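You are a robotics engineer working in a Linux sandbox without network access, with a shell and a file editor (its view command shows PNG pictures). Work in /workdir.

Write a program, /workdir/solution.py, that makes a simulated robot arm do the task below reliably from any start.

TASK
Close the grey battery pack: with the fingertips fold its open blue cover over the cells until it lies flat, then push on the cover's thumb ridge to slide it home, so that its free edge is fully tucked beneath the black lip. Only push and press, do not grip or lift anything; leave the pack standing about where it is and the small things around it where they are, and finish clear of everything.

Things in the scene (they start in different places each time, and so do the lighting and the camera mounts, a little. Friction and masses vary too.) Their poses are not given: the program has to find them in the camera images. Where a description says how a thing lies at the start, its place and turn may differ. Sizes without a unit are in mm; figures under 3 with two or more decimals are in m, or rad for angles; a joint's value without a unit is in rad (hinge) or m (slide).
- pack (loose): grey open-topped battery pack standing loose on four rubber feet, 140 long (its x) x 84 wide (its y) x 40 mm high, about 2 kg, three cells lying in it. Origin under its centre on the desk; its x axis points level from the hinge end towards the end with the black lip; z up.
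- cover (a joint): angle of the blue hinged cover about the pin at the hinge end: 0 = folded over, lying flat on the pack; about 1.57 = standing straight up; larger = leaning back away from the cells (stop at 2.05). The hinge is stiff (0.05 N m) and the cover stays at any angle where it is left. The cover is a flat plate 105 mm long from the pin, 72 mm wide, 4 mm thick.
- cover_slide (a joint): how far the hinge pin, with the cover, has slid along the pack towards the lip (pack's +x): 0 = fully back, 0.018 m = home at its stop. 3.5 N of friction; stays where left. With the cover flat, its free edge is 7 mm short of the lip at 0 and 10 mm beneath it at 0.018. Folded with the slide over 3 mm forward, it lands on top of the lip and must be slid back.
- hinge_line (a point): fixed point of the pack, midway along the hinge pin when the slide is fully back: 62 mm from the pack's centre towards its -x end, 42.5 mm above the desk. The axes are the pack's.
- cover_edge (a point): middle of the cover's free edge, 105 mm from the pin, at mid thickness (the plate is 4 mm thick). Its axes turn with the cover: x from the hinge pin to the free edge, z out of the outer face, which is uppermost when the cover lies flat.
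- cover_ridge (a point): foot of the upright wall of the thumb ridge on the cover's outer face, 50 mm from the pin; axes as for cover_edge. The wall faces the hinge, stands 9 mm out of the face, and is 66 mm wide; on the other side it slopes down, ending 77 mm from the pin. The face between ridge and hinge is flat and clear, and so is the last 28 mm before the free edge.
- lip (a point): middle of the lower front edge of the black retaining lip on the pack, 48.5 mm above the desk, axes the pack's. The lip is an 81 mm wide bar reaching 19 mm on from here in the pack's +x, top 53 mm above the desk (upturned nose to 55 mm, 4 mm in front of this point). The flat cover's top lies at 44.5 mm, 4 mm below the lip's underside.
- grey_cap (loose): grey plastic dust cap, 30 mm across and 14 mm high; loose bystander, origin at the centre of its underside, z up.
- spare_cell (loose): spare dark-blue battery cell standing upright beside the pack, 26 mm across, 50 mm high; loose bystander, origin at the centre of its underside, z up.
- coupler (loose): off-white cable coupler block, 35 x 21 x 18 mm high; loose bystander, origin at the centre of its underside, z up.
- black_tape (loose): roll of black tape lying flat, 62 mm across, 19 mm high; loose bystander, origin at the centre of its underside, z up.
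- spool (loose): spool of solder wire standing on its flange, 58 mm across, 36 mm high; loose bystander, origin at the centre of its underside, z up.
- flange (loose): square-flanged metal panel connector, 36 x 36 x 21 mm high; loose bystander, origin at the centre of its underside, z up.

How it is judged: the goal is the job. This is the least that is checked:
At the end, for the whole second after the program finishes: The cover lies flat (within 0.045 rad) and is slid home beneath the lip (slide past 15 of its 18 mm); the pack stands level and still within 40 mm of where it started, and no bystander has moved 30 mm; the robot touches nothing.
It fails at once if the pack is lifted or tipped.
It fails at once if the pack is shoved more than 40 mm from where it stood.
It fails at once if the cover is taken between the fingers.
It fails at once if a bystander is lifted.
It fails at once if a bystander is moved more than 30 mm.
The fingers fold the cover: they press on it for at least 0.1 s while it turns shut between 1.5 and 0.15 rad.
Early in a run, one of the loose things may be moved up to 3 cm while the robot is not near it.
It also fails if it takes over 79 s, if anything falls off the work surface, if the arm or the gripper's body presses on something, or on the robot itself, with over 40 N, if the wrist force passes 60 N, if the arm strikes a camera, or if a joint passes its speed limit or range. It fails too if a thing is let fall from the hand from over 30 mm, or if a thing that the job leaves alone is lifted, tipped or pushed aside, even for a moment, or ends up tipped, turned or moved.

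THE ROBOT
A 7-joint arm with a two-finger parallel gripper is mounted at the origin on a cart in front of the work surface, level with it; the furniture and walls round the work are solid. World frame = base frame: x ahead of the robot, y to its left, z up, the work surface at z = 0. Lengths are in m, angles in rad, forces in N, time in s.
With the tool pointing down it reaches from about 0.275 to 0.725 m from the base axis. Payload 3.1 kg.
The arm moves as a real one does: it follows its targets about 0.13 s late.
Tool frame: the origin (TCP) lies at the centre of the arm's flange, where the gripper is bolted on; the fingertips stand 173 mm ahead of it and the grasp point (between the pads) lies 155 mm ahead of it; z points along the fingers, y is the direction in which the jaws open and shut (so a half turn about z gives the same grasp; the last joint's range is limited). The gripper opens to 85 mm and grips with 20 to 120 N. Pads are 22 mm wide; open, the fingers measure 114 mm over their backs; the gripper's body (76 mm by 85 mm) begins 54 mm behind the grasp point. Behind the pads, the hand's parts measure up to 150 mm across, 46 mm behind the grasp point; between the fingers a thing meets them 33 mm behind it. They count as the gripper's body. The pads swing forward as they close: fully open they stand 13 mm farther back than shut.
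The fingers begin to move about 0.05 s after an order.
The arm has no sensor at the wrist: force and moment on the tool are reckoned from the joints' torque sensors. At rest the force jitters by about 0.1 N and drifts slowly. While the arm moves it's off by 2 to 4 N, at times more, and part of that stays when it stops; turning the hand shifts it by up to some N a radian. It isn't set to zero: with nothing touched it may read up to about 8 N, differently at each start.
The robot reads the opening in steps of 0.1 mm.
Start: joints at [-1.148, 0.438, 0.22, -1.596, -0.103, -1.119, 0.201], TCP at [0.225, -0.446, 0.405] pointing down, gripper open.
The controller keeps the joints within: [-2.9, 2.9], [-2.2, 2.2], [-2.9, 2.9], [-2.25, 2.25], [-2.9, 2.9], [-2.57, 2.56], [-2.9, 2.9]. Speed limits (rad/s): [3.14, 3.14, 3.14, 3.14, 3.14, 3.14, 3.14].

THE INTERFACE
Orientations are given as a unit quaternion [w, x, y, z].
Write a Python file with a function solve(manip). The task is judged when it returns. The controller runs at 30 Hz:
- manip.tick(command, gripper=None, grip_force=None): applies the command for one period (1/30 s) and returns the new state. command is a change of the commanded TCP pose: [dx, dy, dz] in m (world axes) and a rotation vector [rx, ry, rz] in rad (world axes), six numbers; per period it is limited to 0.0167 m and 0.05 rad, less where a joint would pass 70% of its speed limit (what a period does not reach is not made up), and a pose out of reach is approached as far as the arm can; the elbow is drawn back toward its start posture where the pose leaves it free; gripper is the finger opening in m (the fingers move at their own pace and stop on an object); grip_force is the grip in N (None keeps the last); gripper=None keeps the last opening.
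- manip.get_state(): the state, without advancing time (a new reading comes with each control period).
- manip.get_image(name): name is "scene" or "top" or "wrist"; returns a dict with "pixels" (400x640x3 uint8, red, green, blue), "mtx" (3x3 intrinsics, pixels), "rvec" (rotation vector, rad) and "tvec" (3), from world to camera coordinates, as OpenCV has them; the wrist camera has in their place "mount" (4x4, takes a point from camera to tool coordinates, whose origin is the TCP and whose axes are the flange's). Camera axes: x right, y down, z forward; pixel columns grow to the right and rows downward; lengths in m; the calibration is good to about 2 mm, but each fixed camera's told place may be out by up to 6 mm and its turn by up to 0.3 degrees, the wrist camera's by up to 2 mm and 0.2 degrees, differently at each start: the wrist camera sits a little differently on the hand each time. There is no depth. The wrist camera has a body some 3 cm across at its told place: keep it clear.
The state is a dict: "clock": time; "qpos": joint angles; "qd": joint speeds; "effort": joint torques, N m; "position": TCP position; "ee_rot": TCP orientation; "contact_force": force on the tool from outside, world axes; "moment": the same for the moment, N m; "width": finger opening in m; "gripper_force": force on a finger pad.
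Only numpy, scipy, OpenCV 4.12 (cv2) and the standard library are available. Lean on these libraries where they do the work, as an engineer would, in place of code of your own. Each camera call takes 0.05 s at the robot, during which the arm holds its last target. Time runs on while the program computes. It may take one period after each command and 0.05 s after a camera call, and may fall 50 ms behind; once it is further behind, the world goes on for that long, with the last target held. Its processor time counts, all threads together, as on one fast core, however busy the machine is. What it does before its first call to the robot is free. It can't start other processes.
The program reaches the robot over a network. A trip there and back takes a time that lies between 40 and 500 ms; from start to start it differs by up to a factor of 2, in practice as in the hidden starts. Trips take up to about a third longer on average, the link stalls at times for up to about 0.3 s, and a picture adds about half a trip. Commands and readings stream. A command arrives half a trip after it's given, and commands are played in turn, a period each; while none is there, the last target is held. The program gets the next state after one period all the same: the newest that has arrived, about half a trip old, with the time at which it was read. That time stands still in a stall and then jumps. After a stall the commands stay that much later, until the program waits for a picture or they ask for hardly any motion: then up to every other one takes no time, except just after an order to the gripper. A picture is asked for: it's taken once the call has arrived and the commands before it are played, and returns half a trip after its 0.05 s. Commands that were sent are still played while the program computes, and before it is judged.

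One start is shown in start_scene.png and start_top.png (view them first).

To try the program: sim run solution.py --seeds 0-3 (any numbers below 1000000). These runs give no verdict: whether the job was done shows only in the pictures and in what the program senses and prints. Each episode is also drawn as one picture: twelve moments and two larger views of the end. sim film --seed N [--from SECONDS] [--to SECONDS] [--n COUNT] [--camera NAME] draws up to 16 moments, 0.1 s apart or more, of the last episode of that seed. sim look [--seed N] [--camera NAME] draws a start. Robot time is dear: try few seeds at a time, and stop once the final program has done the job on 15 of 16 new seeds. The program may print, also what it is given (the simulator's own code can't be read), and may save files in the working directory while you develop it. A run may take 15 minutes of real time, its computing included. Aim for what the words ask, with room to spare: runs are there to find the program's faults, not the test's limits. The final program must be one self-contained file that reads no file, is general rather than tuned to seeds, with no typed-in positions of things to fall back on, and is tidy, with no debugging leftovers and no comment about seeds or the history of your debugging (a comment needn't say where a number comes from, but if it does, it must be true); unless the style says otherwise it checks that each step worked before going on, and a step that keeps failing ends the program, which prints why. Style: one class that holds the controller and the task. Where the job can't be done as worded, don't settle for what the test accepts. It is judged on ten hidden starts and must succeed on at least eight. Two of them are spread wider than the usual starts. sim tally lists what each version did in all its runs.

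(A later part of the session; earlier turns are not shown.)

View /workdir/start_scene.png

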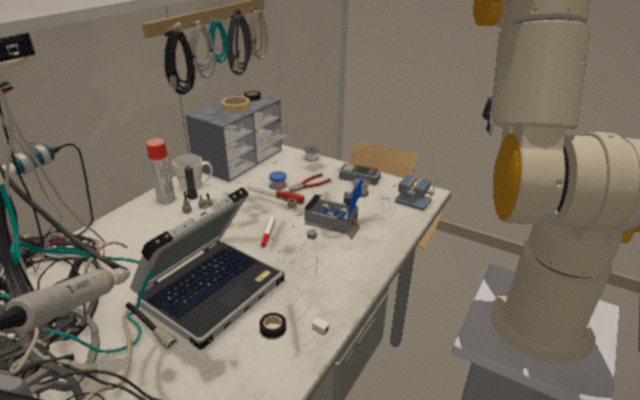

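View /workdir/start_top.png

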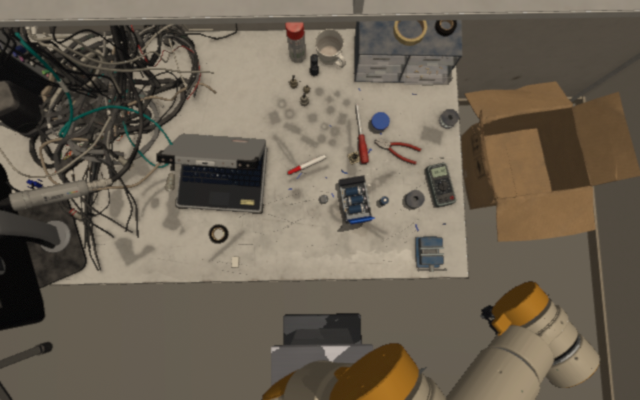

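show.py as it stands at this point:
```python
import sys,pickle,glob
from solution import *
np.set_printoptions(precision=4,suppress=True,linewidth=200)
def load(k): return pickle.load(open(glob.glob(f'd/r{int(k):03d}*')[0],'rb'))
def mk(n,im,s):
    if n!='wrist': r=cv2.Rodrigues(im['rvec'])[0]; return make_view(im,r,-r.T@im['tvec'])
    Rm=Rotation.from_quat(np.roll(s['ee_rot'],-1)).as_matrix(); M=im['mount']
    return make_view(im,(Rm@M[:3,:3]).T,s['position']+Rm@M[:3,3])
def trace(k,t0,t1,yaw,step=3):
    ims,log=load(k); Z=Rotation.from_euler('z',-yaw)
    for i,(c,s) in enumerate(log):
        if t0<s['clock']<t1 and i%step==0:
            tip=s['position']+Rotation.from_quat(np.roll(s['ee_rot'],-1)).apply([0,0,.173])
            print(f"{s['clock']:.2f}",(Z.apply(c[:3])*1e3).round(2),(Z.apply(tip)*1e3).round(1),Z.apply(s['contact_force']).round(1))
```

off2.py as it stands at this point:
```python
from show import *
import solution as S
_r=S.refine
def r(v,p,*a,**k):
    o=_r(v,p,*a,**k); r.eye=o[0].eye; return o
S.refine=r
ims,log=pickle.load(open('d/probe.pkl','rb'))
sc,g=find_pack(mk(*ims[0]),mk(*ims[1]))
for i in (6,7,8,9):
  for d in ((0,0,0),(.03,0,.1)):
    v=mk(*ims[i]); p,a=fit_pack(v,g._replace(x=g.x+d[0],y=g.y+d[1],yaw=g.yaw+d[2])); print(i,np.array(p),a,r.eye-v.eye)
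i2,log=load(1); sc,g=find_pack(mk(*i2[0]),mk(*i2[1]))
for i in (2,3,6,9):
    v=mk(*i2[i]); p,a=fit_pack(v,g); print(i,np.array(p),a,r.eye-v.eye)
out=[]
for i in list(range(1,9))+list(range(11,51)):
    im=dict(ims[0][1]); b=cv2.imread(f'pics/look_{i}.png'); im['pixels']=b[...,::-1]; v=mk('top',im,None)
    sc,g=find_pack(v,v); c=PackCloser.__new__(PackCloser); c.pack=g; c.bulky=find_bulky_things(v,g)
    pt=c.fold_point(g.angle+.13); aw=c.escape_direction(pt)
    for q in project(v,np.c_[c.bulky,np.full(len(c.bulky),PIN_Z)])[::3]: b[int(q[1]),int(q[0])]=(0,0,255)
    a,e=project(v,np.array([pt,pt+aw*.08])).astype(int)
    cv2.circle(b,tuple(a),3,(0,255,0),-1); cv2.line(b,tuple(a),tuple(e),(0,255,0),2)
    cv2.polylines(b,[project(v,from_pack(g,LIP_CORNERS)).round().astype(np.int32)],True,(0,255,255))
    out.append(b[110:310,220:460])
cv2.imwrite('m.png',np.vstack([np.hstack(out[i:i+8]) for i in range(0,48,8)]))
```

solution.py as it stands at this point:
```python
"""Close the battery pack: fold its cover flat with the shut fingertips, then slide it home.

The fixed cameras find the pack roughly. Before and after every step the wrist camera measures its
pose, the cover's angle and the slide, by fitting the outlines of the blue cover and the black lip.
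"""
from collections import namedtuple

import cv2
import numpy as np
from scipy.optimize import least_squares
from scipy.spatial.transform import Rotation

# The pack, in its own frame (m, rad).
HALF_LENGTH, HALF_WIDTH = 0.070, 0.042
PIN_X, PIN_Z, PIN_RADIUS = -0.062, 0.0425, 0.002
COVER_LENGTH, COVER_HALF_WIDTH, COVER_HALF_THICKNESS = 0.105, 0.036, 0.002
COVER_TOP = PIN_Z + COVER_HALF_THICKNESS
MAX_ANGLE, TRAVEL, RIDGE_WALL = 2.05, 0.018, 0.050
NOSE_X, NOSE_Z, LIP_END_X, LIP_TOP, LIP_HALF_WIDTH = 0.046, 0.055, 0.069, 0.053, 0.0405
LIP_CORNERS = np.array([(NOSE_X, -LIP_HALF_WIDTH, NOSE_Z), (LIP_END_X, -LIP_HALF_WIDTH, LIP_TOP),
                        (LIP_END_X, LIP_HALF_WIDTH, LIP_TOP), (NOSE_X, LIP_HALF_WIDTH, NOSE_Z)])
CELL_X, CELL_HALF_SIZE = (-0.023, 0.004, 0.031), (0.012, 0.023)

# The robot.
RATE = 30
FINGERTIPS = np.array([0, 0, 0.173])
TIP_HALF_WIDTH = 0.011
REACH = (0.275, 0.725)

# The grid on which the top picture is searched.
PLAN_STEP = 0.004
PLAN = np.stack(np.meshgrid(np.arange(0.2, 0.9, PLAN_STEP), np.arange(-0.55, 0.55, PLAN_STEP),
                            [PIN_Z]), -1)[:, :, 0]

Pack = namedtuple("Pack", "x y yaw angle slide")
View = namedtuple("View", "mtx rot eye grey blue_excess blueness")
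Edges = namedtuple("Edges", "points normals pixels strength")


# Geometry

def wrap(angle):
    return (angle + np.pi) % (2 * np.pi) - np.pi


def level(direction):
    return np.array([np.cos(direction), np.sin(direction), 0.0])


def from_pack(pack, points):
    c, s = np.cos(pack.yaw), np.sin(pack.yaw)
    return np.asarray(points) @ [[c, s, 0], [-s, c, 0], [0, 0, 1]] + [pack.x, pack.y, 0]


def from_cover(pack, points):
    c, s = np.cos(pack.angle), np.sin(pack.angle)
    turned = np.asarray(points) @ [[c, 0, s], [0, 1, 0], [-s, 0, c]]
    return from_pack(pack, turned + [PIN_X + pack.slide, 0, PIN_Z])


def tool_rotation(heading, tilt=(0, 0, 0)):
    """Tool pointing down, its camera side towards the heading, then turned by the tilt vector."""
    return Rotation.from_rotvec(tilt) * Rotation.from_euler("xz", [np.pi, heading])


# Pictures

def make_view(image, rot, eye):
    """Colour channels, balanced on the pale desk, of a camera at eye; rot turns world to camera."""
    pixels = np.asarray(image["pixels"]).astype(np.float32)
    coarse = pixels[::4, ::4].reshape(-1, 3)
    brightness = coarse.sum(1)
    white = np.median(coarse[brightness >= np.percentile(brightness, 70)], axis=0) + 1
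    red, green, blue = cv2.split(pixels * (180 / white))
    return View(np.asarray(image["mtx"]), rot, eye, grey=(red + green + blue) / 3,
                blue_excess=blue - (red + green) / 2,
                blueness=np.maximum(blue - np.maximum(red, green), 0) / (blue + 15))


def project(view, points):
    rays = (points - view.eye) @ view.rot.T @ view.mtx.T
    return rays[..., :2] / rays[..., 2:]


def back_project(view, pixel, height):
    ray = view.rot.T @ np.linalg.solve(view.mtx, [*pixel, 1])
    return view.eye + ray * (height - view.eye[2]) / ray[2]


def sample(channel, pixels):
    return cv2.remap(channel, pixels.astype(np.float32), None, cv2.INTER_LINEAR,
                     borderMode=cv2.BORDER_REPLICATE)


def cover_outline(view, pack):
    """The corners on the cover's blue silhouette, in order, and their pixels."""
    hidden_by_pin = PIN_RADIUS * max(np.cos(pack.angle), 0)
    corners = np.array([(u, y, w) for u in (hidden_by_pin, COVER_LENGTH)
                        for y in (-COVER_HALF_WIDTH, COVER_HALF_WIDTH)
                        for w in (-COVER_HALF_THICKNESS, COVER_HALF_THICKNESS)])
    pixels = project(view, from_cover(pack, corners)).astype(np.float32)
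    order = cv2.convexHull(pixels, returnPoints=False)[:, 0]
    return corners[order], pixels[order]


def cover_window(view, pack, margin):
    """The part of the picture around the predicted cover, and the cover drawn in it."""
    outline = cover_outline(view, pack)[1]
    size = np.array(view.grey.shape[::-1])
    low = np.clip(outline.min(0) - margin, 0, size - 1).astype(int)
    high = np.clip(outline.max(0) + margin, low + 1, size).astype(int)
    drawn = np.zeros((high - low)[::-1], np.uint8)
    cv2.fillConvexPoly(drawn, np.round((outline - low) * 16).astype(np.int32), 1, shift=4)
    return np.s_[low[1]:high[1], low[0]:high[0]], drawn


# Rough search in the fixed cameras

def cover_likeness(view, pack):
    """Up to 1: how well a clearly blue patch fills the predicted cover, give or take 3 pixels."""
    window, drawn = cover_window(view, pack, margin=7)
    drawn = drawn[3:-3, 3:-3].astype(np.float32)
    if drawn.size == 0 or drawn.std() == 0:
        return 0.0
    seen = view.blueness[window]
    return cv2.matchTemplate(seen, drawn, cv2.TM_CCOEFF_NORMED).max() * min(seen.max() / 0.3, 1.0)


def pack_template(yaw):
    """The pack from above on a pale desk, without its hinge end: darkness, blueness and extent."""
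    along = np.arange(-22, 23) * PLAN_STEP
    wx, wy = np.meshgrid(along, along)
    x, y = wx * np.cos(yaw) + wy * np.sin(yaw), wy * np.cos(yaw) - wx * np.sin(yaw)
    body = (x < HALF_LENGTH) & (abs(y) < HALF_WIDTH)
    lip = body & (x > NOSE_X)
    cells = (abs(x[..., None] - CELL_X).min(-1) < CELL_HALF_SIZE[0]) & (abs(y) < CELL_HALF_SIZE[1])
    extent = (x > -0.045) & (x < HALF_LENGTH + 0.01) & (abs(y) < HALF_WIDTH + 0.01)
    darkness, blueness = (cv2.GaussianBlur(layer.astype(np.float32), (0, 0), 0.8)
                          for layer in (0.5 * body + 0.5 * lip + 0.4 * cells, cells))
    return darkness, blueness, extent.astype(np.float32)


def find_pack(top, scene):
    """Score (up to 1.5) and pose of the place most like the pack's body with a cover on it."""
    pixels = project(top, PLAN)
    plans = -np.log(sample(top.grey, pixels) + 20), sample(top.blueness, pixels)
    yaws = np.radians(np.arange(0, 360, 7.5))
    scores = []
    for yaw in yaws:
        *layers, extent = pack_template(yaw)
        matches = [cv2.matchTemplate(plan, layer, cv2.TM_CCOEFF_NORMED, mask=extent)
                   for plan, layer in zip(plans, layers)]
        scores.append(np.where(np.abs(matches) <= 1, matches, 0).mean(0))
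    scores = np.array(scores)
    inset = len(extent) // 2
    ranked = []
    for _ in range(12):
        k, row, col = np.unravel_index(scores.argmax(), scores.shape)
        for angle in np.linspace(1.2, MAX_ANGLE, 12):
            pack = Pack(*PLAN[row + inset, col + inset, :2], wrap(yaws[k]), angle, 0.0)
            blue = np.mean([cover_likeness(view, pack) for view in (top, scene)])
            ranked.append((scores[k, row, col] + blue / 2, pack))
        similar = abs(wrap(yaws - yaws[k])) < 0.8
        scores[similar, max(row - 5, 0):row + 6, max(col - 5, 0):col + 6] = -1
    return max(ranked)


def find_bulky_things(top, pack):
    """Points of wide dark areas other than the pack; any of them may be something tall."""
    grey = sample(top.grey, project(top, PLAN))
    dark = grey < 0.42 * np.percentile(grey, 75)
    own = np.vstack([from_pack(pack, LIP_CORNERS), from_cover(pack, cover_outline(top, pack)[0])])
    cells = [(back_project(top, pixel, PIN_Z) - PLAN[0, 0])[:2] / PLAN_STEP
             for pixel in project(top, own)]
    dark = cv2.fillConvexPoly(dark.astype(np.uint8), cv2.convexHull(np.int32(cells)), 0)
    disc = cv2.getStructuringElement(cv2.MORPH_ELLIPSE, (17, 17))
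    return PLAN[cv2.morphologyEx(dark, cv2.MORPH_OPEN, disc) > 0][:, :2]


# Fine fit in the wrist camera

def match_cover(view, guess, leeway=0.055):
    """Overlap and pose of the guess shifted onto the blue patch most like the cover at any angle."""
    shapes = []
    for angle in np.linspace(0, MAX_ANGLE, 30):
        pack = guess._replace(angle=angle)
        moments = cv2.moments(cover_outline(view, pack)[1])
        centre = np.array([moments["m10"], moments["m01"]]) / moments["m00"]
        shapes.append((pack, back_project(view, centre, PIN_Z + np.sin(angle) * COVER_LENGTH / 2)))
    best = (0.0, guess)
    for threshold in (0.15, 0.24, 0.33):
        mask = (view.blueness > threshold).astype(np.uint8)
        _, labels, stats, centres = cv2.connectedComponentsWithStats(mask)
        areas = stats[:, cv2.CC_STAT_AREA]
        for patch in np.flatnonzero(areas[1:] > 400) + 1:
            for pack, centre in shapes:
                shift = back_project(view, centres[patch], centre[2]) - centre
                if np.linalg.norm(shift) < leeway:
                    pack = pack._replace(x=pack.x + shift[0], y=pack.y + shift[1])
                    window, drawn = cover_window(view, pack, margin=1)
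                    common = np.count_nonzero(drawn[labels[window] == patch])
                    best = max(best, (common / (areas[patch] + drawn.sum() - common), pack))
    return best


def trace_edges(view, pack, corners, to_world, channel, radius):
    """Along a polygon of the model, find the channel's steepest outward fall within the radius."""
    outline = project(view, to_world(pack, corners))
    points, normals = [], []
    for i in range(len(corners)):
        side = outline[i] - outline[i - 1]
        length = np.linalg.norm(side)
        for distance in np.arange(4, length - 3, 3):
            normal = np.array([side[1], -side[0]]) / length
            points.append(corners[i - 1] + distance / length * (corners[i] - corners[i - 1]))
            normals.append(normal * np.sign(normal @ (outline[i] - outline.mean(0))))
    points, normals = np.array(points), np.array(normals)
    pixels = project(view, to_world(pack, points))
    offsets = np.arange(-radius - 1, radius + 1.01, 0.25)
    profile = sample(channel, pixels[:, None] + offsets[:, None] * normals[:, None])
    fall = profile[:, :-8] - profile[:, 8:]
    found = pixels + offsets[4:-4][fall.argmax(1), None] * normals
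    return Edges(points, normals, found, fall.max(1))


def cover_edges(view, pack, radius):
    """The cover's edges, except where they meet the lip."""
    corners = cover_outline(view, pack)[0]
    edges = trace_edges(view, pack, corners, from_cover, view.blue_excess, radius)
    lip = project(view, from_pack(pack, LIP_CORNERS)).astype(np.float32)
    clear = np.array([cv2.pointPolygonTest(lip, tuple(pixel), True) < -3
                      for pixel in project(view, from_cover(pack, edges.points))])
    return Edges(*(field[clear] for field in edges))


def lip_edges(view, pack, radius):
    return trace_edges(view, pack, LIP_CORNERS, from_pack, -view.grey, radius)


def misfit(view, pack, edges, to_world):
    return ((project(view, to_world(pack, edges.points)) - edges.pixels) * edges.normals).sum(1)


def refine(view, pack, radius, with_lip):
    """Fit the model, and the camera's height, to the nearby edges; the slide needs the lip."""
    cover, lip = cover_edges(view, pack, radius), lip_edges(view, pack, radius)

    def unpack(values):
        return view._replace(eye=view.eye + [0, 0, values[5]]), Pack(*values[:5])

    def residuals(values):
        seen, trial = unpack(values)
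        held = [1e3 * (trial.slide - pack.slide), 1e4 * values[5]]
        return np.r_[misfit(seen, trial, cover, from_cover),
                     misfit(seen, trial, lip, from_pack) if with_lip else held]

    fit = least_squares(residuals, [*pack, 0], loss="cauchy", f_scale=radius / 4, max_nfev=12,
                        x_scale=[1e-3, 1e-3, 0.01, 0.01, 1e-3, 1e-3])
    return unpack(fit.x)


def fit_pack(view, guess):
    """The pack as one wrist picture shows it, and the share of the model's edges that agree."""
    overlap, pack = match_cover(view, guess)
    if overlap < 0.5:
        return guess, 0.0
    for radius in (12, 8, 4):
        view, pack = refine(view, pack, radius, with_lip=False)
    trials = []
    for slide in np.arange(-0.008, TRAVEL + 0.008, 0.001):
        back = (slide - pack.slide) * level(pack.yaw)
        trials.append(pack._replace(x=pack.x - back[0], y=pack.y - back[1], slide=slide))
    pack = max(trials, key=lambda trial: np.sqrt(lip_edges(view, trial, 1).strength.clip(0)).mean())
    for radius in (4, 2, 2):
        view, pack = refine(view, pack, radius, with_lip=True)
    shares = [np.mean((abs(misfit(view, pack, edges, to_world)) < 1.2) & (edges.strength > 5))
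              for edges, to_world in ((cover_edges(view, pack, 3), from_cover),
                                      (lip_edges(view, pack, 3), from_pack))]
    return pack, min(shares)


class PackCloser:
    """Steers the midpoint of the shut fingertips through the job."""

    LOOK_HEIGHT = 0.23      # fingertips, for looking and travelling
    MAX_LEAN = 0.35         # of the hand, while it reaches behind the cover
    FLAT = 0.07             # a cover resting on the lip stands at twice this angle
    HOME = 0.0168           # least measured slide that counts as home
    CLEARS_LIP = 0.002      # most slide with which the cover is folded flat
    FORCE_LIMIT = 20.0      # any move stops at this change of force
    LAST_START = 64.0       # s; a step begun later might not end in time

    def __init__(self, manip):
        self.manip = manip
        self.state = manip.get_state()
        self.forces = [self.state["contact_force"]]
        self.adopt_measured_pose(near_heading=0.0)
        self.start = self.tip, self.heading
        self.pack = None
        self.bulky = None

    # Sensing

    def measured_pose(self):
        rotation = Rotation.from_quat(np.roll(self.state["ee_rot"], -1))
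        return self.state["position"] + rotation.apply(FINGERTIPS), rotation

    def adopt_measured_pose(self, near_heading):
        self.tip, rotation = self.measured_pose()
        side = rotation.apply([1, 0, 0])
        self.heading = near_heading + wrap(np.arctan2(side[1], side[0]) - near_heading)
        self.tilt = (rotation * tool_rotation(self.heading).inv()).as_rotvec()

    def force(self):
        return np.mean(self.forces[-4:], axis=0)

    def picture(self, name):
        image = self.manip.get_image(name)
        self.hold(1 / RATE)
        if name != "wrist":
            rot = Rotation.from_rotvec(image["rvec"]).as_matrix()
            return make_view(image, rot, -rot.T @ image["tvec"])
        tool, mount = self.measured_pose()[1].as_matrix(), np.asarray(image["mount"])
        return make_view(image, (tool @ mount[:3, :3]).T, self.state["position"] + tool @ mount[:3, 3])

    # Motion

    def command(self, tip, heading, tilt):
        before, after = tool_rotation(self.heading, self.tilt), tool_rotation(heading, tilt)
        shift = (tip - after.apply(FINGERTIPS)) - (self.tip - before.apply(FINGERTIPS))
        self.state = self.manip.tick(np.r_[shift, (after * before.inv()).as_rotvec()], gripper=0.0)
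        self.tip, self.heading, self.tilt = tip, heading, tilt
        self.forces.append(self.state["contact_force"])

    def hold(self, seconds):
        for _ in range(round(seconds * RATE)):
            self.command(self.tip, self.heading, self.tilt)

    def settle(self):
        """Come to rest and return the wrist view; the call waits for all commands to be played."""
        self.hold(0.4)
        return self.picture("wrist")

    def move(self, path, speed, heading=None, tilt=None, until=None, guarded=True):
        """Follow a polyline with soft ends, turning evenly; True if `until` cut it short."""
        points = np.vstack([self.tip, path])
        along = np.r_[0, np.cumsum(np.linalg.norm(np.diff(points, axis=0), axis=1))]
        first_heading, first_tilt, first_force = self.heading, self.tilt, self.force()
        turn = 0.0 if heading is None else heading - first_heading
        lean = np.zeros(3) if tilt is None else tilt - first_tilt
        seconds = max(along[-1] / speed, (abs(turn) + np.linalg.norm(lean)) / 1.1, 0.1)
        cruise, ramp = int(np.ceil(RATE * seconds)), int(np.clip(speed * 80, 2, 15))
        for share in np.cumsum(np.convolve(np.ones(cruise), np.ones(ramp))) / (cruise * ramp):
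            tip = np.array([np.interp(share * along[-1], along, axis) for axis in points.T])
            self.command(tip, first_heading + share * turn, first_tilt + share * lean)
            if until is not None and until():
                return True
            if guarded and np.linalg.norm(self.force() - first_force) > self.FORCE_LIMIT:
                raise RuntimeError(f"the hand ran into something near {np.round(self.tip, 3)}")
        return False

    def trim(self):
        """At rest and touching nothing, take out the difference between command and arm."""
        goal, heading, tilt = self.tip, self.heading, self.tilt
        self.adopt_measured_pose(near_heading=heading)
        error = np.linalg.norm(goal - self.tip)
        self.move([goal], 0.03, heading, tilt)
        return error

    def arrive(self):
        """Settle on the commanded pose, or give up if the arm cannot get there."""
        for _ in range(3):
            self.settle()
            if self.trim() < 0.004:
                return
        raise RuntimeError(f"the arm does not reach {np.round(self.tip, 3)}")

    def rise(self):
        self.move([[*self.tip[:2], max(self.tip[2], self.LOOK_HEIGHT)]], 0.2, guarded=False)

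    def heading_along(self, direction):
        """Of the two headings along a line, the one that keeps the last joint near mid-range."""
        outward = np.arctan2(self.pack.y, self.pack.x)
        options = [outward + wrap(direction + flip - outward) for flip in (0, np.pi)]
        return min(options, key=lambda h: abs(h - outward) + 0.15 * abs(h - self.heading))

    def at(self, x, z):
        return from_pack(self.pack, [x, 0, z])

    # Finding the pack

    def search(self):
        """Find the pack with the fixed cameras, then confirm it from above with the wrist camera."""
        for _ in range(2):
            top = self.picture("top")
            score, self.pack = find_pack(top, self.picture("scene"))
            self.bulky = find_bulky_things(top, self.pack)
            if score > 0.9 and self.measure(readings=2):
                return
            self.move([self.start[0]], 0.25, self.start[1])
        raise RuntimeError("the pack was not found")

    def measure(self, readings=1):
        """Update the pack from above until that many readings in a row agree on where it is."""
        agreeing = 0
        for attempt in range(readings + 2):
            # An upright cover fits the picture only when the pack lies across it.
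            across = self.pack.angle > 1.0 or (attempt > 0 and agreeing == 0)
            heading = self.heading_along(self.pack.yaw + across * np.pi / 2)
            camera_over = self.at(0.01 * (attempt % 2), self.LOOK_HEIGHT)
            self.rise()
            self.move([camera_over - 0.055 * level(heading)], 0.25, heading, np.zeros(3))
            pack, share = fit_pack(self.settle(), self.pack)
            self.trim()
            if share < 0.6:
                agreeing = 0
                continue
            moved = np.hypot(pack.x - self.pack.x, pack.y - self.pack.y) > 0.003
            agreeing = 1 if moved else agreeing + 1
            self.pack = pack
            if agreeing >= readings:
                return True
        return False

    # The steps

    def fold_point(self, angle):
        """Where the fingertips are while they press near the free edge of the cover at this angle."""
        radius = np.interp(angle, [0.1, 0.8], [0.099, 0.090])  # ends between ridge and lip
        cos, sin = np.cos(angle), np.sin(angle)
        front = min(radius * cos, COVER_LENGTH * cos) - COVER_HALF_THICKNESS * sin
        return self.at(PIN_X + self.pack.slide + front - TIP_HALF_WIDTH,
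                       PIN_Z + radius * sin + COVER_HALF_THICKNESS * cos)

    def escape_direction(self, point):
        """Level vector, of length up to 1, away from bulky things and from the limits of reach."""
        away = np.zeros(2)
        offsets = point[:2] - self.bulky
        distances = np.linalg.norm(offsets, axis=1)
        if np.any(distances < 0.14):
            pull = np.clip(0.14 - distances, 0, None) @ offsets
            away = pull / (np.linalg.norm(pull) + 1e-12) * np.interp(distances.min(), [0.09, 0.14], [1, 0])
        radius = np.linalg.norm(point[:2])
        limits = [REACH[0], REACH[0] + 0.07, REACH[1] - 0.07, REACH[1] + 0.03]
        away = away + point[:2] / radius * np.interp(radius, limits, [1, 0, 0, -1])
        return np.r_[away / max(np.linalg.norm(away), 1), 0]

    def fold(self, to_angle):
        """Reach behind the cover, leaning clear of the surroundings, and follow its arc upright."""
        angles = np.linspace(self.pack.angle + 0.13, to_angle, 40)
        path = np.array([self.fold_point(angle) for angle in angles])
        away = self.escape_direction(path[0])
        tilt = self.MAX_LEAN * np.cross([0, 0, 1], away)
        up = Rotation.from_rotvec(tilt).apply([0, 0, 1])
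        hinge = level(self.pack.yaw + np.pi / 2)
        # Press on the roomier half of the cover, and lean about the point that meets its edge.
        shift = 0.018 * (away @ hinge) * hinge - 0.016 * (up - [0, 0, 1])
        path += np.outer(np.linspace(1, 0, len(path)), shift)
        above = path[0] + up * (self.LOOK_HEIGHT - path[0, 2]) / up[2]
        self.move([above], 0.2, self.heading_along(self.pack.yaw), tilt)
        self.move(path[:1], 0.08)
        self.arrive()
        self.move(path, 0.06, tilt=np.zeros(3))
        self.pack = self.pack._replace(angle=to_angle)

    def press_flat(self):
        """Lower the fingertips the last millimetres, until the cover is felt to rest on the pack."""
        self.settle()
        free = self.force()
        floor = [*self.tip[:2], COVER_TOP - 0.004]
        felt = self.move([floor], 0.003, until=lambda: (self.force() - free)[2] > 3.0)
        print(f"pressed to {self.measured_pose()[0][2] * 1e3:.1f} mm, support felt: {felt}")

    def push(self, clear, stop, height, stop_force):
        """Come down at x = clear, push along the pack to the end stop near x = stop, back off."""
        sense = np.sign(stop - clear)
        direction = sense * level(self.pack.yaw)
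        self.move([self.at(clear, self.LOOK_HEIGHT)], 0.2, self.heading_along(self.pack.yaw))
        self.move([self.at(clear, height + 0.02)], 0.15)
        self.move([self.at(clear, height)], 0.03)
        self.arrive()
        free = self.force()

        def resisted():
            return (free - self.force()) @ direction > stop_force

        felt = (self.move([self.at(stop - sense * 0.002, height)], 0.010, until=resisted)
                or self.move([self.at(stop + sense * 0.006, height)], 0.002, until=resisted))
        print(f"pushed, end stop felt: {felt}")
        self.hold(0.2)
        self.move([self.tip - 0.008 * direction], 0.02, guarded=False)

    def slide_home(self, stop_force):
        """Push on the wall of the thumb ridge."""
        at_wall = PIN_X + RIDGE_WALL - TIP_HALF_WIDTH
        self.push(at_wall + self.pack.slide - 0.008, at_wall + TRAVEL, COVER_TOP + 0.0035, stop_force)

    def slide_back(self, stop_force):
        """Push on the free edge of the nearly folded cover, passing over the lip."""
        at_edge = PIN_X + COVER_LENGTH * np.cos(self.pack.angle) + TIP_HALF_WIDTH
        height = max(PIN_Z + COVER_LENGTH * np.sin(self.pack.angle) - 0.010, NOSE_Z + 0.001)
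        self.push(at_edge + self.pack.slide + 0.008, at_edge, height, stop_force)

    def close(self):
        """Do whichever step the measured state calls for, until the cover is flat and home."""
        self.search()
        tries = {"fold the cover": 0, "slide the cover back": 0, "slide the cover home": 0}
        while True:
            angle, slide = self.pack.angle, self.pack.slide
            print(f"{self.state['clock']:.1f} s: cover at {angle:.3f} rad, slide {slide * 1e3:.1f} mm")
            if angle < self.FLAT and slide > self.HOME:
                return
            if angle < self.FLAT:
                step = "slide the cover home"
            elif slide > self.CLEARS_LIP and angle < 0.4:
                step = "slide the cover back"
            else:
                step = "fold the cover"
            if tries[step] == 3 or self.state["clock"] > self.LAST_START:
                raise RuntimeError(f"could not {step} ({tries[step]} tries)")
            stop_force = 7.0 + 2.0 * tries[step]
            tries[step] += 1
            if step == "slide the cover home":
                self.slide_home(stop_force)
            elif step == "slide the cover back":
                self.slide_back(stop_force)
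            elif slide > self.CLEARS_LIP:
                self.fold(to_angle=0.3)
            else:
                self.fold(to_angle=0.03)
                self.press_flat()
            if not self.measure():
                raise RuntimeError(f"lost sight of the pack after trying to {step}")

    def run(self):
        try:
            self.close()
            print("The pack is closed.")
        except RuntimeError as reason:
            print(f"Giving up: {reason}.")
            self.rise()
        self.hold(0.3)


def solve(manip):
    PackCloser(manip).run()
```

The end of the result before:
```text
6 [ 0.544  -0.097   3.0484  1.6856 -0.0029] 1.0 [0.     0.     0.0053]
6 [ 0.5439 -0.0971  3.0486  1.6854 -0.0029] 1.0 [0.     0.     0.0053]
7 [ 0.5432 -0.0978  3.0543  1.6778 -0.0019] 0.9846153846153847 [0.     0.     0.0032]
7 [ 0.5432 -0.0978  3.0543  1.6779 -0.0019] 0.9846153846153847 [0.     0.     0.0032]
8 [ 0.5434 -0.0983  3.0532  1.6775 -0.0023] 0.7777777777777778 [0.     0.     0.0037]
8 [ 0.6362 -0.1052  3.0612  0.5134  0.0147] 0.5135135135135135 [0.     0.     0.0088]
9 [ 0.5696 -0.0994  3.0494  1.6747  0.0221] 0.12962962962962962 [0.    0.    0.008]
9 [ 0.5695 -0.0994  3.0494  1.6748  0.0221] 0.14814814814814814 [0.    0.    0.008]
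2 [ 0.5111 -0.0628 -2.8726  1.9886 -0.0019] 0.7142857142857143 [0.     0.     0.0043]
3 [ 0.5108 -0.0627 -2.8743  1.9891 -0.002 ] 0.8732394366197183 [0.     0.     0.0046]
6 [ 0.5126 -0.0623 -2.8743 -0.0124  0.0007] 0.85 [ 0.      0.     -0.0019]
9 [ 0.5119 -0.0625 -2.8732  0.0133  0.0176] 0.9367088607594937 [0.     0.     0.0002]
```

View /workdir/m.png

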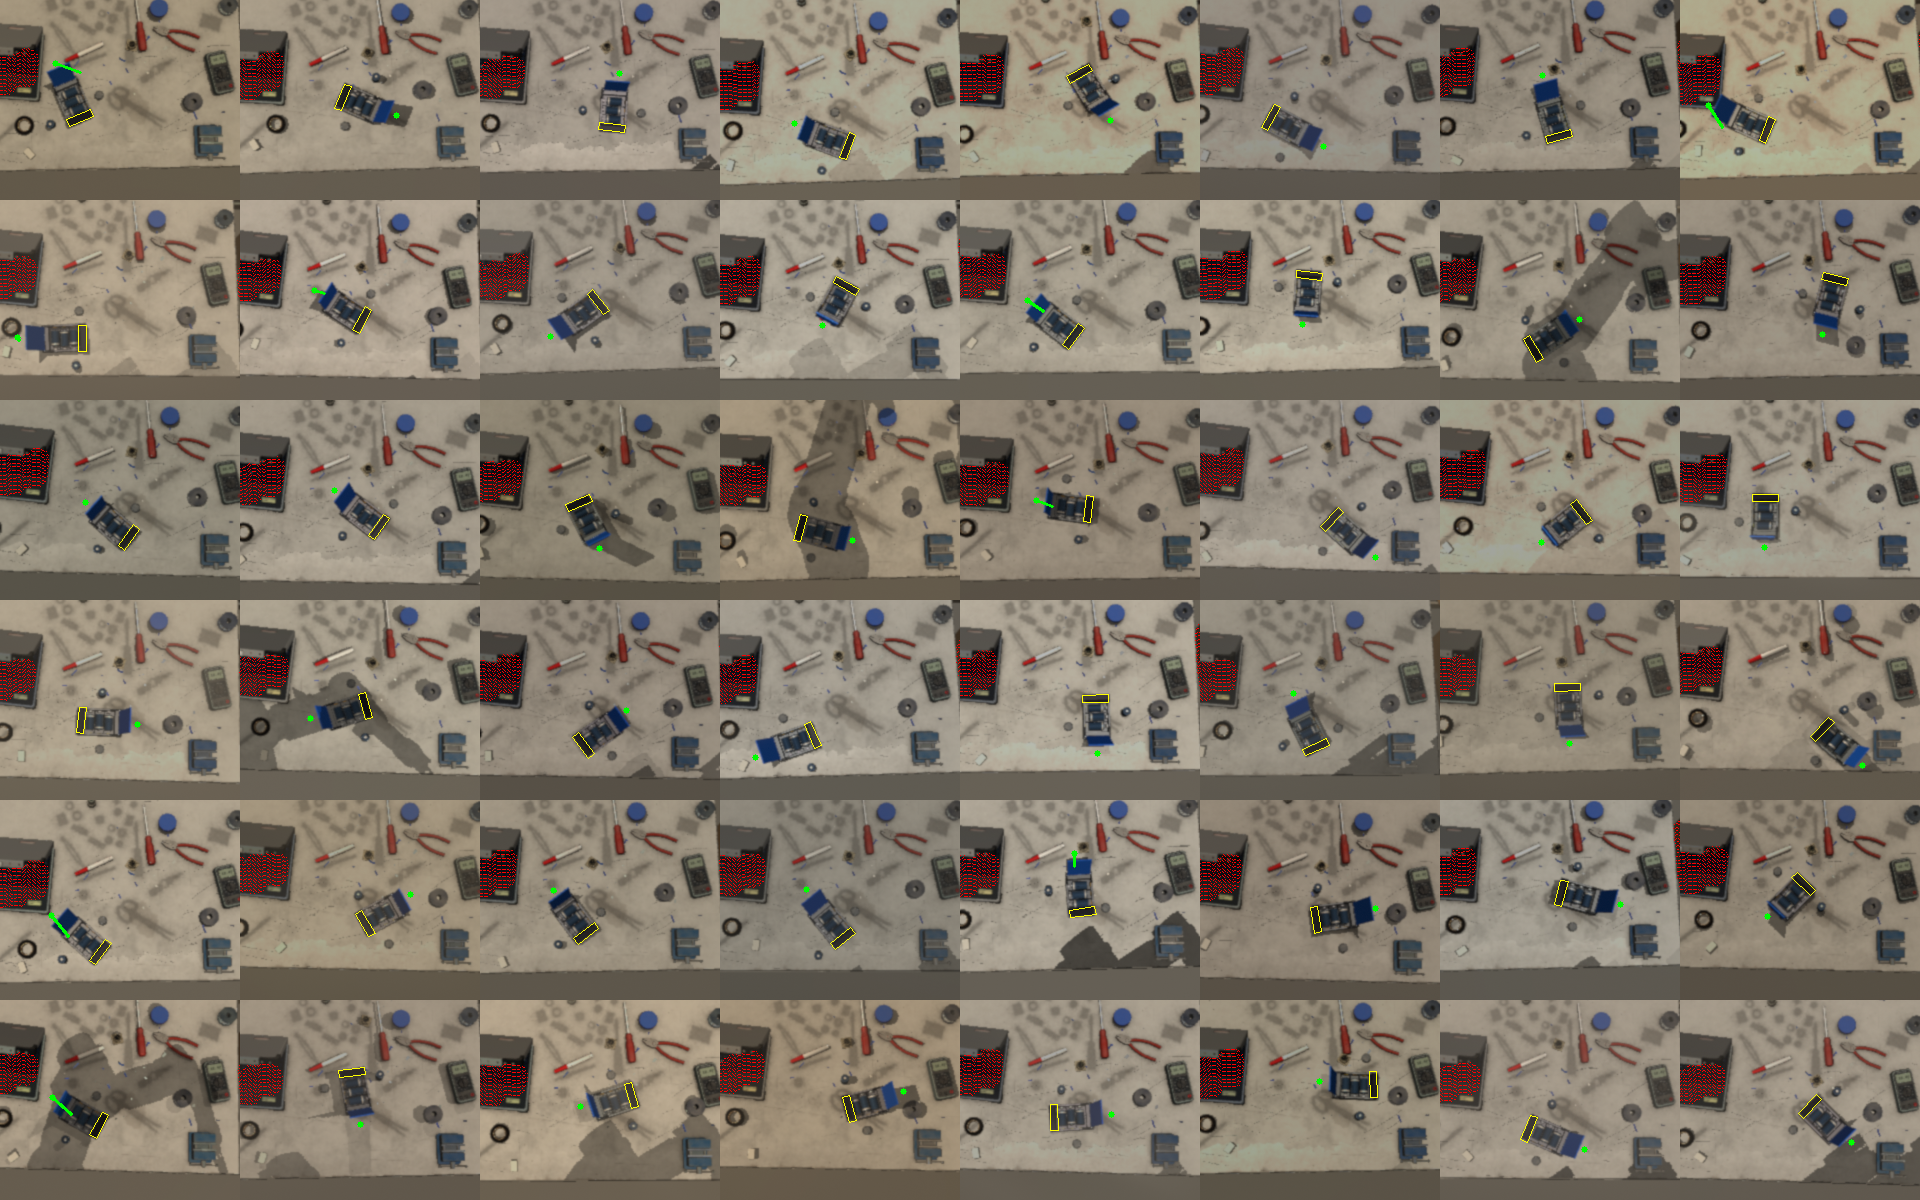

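```bash
cd /workdir; cat > off4.py <<'E'
from show import *
import re
src=open('solution.py').read()
ims,_=pickle.load(open('d/probe.pkl','rb')); i2,_=load(1)
cases=[(ims[i],Pack(.544,-.098,3.05,1.6,0)) for i in (6,7,8)]+[(i2[i],Pack(.511,-.062,-2.87,1.6,0)) for i in (2,3,6,9)]
for name,s in dict(base=src,u2=src.replace("PIN_RADIUS * max(np.cos(pack.angle), 0)","PIN_RADIUS"),
   u2fix=src.replace("PIN_RADIUS * max(np.cos(pack.angle), 0)","PIN_RADIUS").replace("view.eye + [0, 0, values[5]]","view.eye")).items():
    N={}; exec(s,N); _r=N['refine']
    def r(v,p,*a,**k):
        o=_r(v,p,*a,**k); r.v=o[0]; return o
    N['refine']=r; print(name)
    for im,g in cases:
        v=mk(*im); p,a=N['fit_pack'](v,g); res=[]
        for e,tw in ((N['cover_edges'](r.v,p,3),from_cover),(lip_edges(r.v,p,3),from_pack)):
            m=misfit(r.v,p,e,tw); key=e.normals.round(3)@[1,7]
            res.append([round(float(np.median(m[key==k])),1) for k in dict.fromkeys(key)])
        print(np.array(p),round(a,2),round((r.v.eye-v.eye)[2]*1e3,1),res)
E
python off4.py
```

```text
base
[ 0.544  -0.097   3.0483  1.6856 -0.0029] 1.0 5.3 [[0.0, 0.0, 0.0, 0.0], [0.0, -0.2, 0.1, 0.0]]
[ 0.5432 -0.0978  3.0542  1.678  -0.0019] 0.98 3.3 [[0.0, -1.7, 0.0, 0.0, 0.0, -1.0], [0.0, 0.0, 0.0, 0.3]]
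[ 0.5434 -0.0983  3.0532  1.6772 -0.0023] 0.76 3.7 [[0.0, 0.0, 0.0, 0.0, 3.0], [-3.0, 0.0, 0.0, 0.0]]
[ 0.5111 -0.0628 -2.8724  1.9888 -0.0019] 0.71 4.4 [[0.0, 0.0, 0.0, 0.1], [-2.5, 0.0, -0.2, 0.0]]
[ 0.5108 -0.0627 -2.8744  1.989  -0.002 ] 0.87 4.5 [[0.0, 0.0, 0.0, 0.0], [-0.5, 0.3, -0.2, 0.2]]
[ 0.5126 -0.0623 -2.8744 -0.0134  0.0007] 0.84 -2.0 [[0.0, 0.0, -0.2, 0.2], [0.0, 1.8, 0.0, 1.2]]
[ 0.5119 -0.0624 -2.8733  0.0112  0.0176] 0.94 0.1 [[0.0, 0.0, 0.0], [0.0, 0.7, -0.1, 1.0]]
u2
[ 0.544  -0.0971  3.0488  1.697  -0.0021] 1.0 5.6 [[0.0, 0.2, 0.0, 0.0], [0.0, -0.5, 0.0, 0.0]]
[ 0.5431 -0.0978  3.0543  1.6835 -0.0016] 0.98 3.8 [[0.0, -2.0, 0.0, 0.0, 0.0, -1.0], [0.0, -0.1, 0.0, 0.2]]
[ 0.5434 -0.0983  3.0537  1.6887 -0.0016] 0.76 4.2 [[0.0, 0.0, 0.2, 0.0, 3.0], [-1.7, -0.3, -0.3, 0.0]]
[ 0.5111 -0.0628 -2.8722  2.008  -0.0005] 0.71 4.3 [[0.0, 0.0, 0.0, 0.3], [-2.5, 0.1, -0.3, 0.0]]
[ 0.5108 -0.0627 -2.8741  2.0074 -0.0007] 0.87 4.6 [[0.0, 0.0, 0.0, 0.0], [-0.2, 0.3, -0.3, 0.2]]
[ 0.5126 -0.0623 -2.8742 -0.0124  0.0007] 0.85 -1.9 [[0.0, 0.0, -0.3, 0.1], [0.0, 1.7, 0.0, 1.2]]
[ 0.512  -0.0624 -2.8735  0.011   0.0176] 0.94 0.1 [[0.0, 0.0, 0.0], [0.0, 1.0, -0.3, 1.0]]
u2fix
[ 0.5441 -0.0964  3.0495  1.6789  0.0002] 0.74 0.0 [[0.0, 2.0, 0.0, 0.2], [0.3, 0.0, 0.3, 1.4]]
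[ 0.5441 -0.0977  3.0569  1.677  -0.0001] 0.92 0.0 [[0.0, -1.0, 0.5, 0.0, 1.1, 0.7], [0.3, 0.4, 0.2, 0.8]]
[ 0.5438 -0.0986  3.0512  1.675   0.    ] 0.72 0.0 [[1.5, 0.0, 0.2, 0.0, 3.0], [-3.0, 0.3, 0.0, 1.0]]
[ 0.5117 -0.0623 -2.8725  1.9857  0.0013] 0.66 0.0 [[0.0, 1.5, 0.0, 0.7], [-2.3, 1.2, 0.0, 0.3]]
[ 0.5115 -0.0621 -2.876   1.9845  0.0012] 0.6 0.0 [[0.0, 1.5, 0.0, 0.8], [-3.0, 1.5, 0.0, 0.3]]
[ 0.5122 -0.0624 -2.8741  0.0201 -0.0001] 0.92 0.0 [[-0.2, 0.0, -0.3, 0.2], [0.0, 1.3, 0.0, 1.0]]
[ 0.512  -0.0624 -2.8737  0.009   0.0177] 0.94 0.0 [[0.0, 0.0, 0.0], [0.0, 1.0, 0.0, 1.0]]
```

```bash
cd /workdir; python - <<'E'
s=open('off4.py').read()
a=s.index("for name,s in"); b=s.index("    N={}")
s=s[:a]+'''lin=src.replace("profile = sample(channel,","profile = sample(channel,").replace("grey=(red + green + blue) / 3,","grey=180*((red + green + blue) / 540)**2.2,").replace("blue_excess=blue - (red + green) / 2,","blue_excess=180*((blue/180)**2.2 - ((red + green) / 360)**2.2),").replace("strength > 5","strength > 1")
u2=lambda s:s.replace("PIN_RADIUS * max(np.cos(pack.angle), 0)","PIN_RADIUS")
fix=lambda s:s.replace("view.eye + [0, 0, values[5]]","view.eye")
for name,s in dict(lin=lin,linu2=u2(lin),linfix=fix(lin)).items():
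'''+s[b:]
s=s.replace("v=mk(*im);","import show; show.make_view=N['make_view']; v=mk(*im);")
open('off4.py','w').write(s)
E
python off4.py
```

```text
lin
[ 0.5441 -0.0965  3.0494  1.6826 -0.0015] 0.97 2.7 [[0.0, 0.0, 0.0, 0.0], [-0.2, -0.3, -0.3, 0.1]]
[ 0.5441 -0.0978  3.0539  1.6757 -0.0005] 0.97 0.1 [[0.0, -0.5, 0.0, 0.0, 0.0, 0.0], [-0.3, 0.0, -0.2, 0.5]]
[ 0.5437 -0.0982  3.0524  1.6736 -0.0009] 0.69 0.8 [[0.0, 0.0, 0.0, 0.0, 3.0], [-3.0, 0.3, -0.2, 0.2]]
[ 0.5112 -0.0628 -2.872   1.9845 -0.0011] 0.62 2.5 [[0.0, 0.0, 0.0, 0.0], [-3.0, 0.2, -0.3, 0.3]]
[ 0.5111 -0.0628 -2.8731  1.9838 -0.001 ] 0.68 2.3 [[0.0, 0.0, 0.0, 0.0], [-3.0, 0.3, -0.5, 0.0]]
[ 0.5124 -0.0623 -2.8758 -0.0071  0.0005] 0.96 -1.3 [[-0.3, 0.3, -0.3, 0.2], [0.0, 1.0, -0.2, 0.5]]
[ 0.512  -0.0624 -2.8724 -0.0013  0.0177] 0.95 -0.4 [[0.0, 0.0, 0.0], [-0.7, 0.5, -0.2, 0.5]]
linu2
[ 0.544  -0.0964  3.05    1.6932 -0.0006] 0.97 2.8 [[0.0, 0.2, 0.0, 0.0], [-0.2, -0.3, -0.2, 0.0]]
[ 0.544  -0.0978  3.0538  1.6809 -0.0002] 0.97 0.4 [[0.0, -0.7, 0.0, 0.0, 0.0, 0.0], [-0.3, 0.0, -0.2, 0.4]]
[ 0.5436 -0.0983  3.0536  1.6849 -0.0003] 0.74 1.5 [[0.0, 0.0, 0.0, 0.0, 3.0], [-3.0, 0.1, -0.3, 0.3]]
[ 0.5112 -0.0628 -2.8719  2.0037  0.0002] 0.62 2.4 [[0.0, 0.0, 0.0, 0.0], [-3.0, 0.3, -0.3, 0.3]]
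[ 0.5111 -0.0628 -2.873   2.0023  0.0002] 0.68 2.5 [[0.0, 0.0, 0.0, 0.0], [-3.0, 0.2, -0.5, 0.0]]
[ 0.5124 -0.0623 -2.8758 -0.0071  0.0005] 0.96 -1.3 [[-0.2, 0.3, -0.2, 0.3], [0.0, 1.0, -0.3, 0.5]]
[ 0.512  -0.0624 -2.8728 -0.0035  0.0177] 0.95 -0.4 [[0.0, 0.0, 0.0], [-0.8, 0.5, -0.2, 0.5]]
linfix
[ 0.5441 -0.0961  3.0515  1.6731 -0.0005] 0.97 0.0 [[0.0, 1.0, 0.0, 0.5], [0.0, -0.3, -0.3, 0.8]]
[ 0.5441 -0.0978  3.0538  1.6756 -0.0004] 0.97 0.0 [[0.0, -0.5, 0.0, 0.0, 0.0, 0.0], [-0.3, 0.0, -0.2, 0.5]]
[ 0.5438 -0.0982  3.0525  1.6705 -0.0006] 0.7 0.0 [[0.2, 0.0, 0.3, 0.0, 3.0], [-3.0, 0.4, -0.2, 0.2]]
[ 0.5115 -0.0625 -2.8735  1.9711 -0.0001] 0.61 0.0 [[0.0, 0.7, 0.0, 0.3], [-2.8, 1.0, -0.2, 0.3]]
[ 0.5114 -0.0625 -2.873   1.9728 -0.    ] 0.68 0.0 [[0.0, 0.8, 0.0, 0.3], [-3.0, 1.0, -0.3, 0.2]]
[ 0.5121 -0.0624 -2.8749  0.0163 -0.0002] 0.97 0.0 [[-0.2, 0.2, -0.2, 0.2], [-0.2, 0.5, -0.2, 0.3]]
[ 0.5119 -0.0624 -2.8725  0.0042  0.0175] 0.96 0.0 [[0.0, 0.0, 0.0], [-0.8, 0.5, -0.2, 0.5]]
```

```bash
cd /workdir; python - <<'E'
s=open('solution.py').read()
def rep(a,b):
    global s
    assert a in s,a
    s=s.replace(a,b)
rep('"mtx rot eye grey blue_excess blueness"','"mtx rot eye grey blueness light blue_light"')
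rep('''    return View(np.asarray(image["mtx"]), rot, eye, grey=(red + green + blue) / 3,
                blue_excess=blue - (red + green) / 2,
                blueness=np.maximum(blue - np.maximum(red, green), 0) / (blue + 15))
''','''    grey = (red + green + blue) / 3
    # Edges are located in linear light, where blur does not shift them towards their dark side.
    light, blue_light, other_light = (180 * (c / 180) ** 2.2 for c in (grey, blue, (red + green) / 2))
    return View(np.asarray(image["mtx"]), rot, eye, grey,
                blueness=np.maximum(blue - np.maximum(red, green), 0) / (blue + 15),
                light=light, blue_light=blue_light - other_light)
''')
rep("    hidden_by_pin = PIN_RADIUS * max(np.cos(pack.angle), 0)\n","")
rep("(hidden_by_pin, COVER","(PIN_RADIUS, COVER")
rep("view.blue_excess","view.blue_light")
rep('''    return trace_edges(view, pack, LIP_CORNERS, from_pack, -view.grey, radius)
''','''    """The lip's three outer edges; its nose hardly shows against the inside of the pack."""
    edges = trace_edges(view, pack, LIP_CORNERS, from_pack, -view.light, radius)
    return Edges(*(field[edges.points[:, 0] > NOSE_X] for field in edges))
''')
rep("strength > 5","strength > 3")
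open('solution.py','w').write(s)
E
python off2.py; cat solution.py wrap.txt > dev.py; sim run dev.py --seeds 1; sim run dev.py --seeds 128;  sim run dev.py --seeds 8
```

```text
6 [ 0.5437 -0.0964  3.0497  1.694  -0.001 ] 0.984375 [0.     0.     0.0031]
6 [ 0.5438 -0.0965  3.05    1.6943 -0.001 ] 0.984375 [0.     0.     0.0031]
7 [ 0.5437 -0.0977  3.0535  1.6818 -0.0004] 1.0 [0.     0.     0.0007]
7 [ 0.5437 -0.0977  3.0535  1.6815 -0.0004] 1.0 [0.     0.     0.0006]
8 [ 0.5434 -0.0982  3.0535  1.6852 -0.0006] 0.8503937007874016 [0.     0.     0.0017]
8 [ 0.642  -0.1055  3.0534  0.4789  0.0157] 0.5545454545454546 [0.     0.     0.0159]
9 [ 0.5431 -0.0966  3.0449  1.6832 -0.0019] 0.11764705882352941 [0.     0.     0.0017]
9 [ 0.5428 -0.0977  3.057   1.6813 -0.0022] 0.08823529411764706 [0.     0.     0.0016]
2 [ 0.5109 -0.0629 -2.8714  2.0048 -0.0002] 1.0 [0.     0.     0.0027]
3 [ 0.5107 -0.0629 -2.8728  2.0033 -0.0002] 1.0 [0.     0.     0.0027]
6 [ 0.5121 -0.0624 -2.8749  0.0025  0.    ] 0.9782608695652174 [ 0.      0.     -0.0007]
9 [ 0.5114 -0.0625 -2.8723  0.0234  0.0168] 0.9782608695652174 [0.     0.     0.0011]
seed 1: ran (47.86 s, 0.71 s of it while the program computed)
  peaks (forces smoothed over 0.04 s; joint_speed as a share of its limit): {'wrist_N': 10.83, 'joint_speed': 0.33}
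  printed:
    8.6 s: cover at 1.887 rad, slide 0.0 mm
    pressed to 44.2 mm, support felt: True
    22.5 s: cover at 0.015 rad, slide -0.2 mm
    pushed, end stop felt: True
    34.7 s: cover at 0.031 rad, slide 16.1 mm
    pushed, end stop felt: True
    46.0 s: cover at 0.033 rad, slide 17.4 mm
    The pack is closed.
    d/r002_3868.pkl
seed 1 drawn, picture: /workdir/pics/film_3_1.png
1 run
seed 128: ran (60.04 s, 0.87 s of it while the program computed)
  peaks (forces smoothed over 0.04 s; joint_speed as a share of its limit): {'wrist_N': 12.75, 'joint_speed': 0.31}
  printed:
    7.7 s: cover at 1.790 rad, slide 0.3 mm
    pressed to 44.5 mm, support felt: True
    20.5 s: cover at 0.018 rad, slide -0.2 mm
    pushed, end stop felt: True
    33.5 s: cover at 0.027 rad, slide 16.3 mm
    pushed, end stop felt: True
    45.4 s: cover at 0.053 rad, slide 16.5 mm
    pushed, end stop felt: True
    57.7 s: cover at 0.063 rad, slide 16.8 mm
    Giving up: could not slide the cover home (3 tries).
    d/r003_169.pkl
seed 128 drawn, picture: /workdir/pics/film_4_128.png
1 run
seed 8: ran (49.48 s, 0.82 s of it while the program computed)
  peaks (forces smoothed over 0.04 s; joint_speed as a share of its limit): {'wrist_N': 10.38, 'joint_speed': 0.27}
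  printed:
    8.6 s: cover at 1.967 rad, slide -0.2 mm
    pressed to 44.2 mm, support felt: True
    22.8 s: cover at 0.014 rad, slide -0.2 mm
    pushed, end stop felt: True
    36.0 s: cover at 0.030 rad, slide 16.5 mm
    pushed, end stop felt: True
    47.6 s: cover at 0.039 rad, slide 17.2 mm
    The pack is closed.
    d/r004_3429.pkl
seed 8 drawn, picture: /workdir/pics/film_5_8.png
1 run
```

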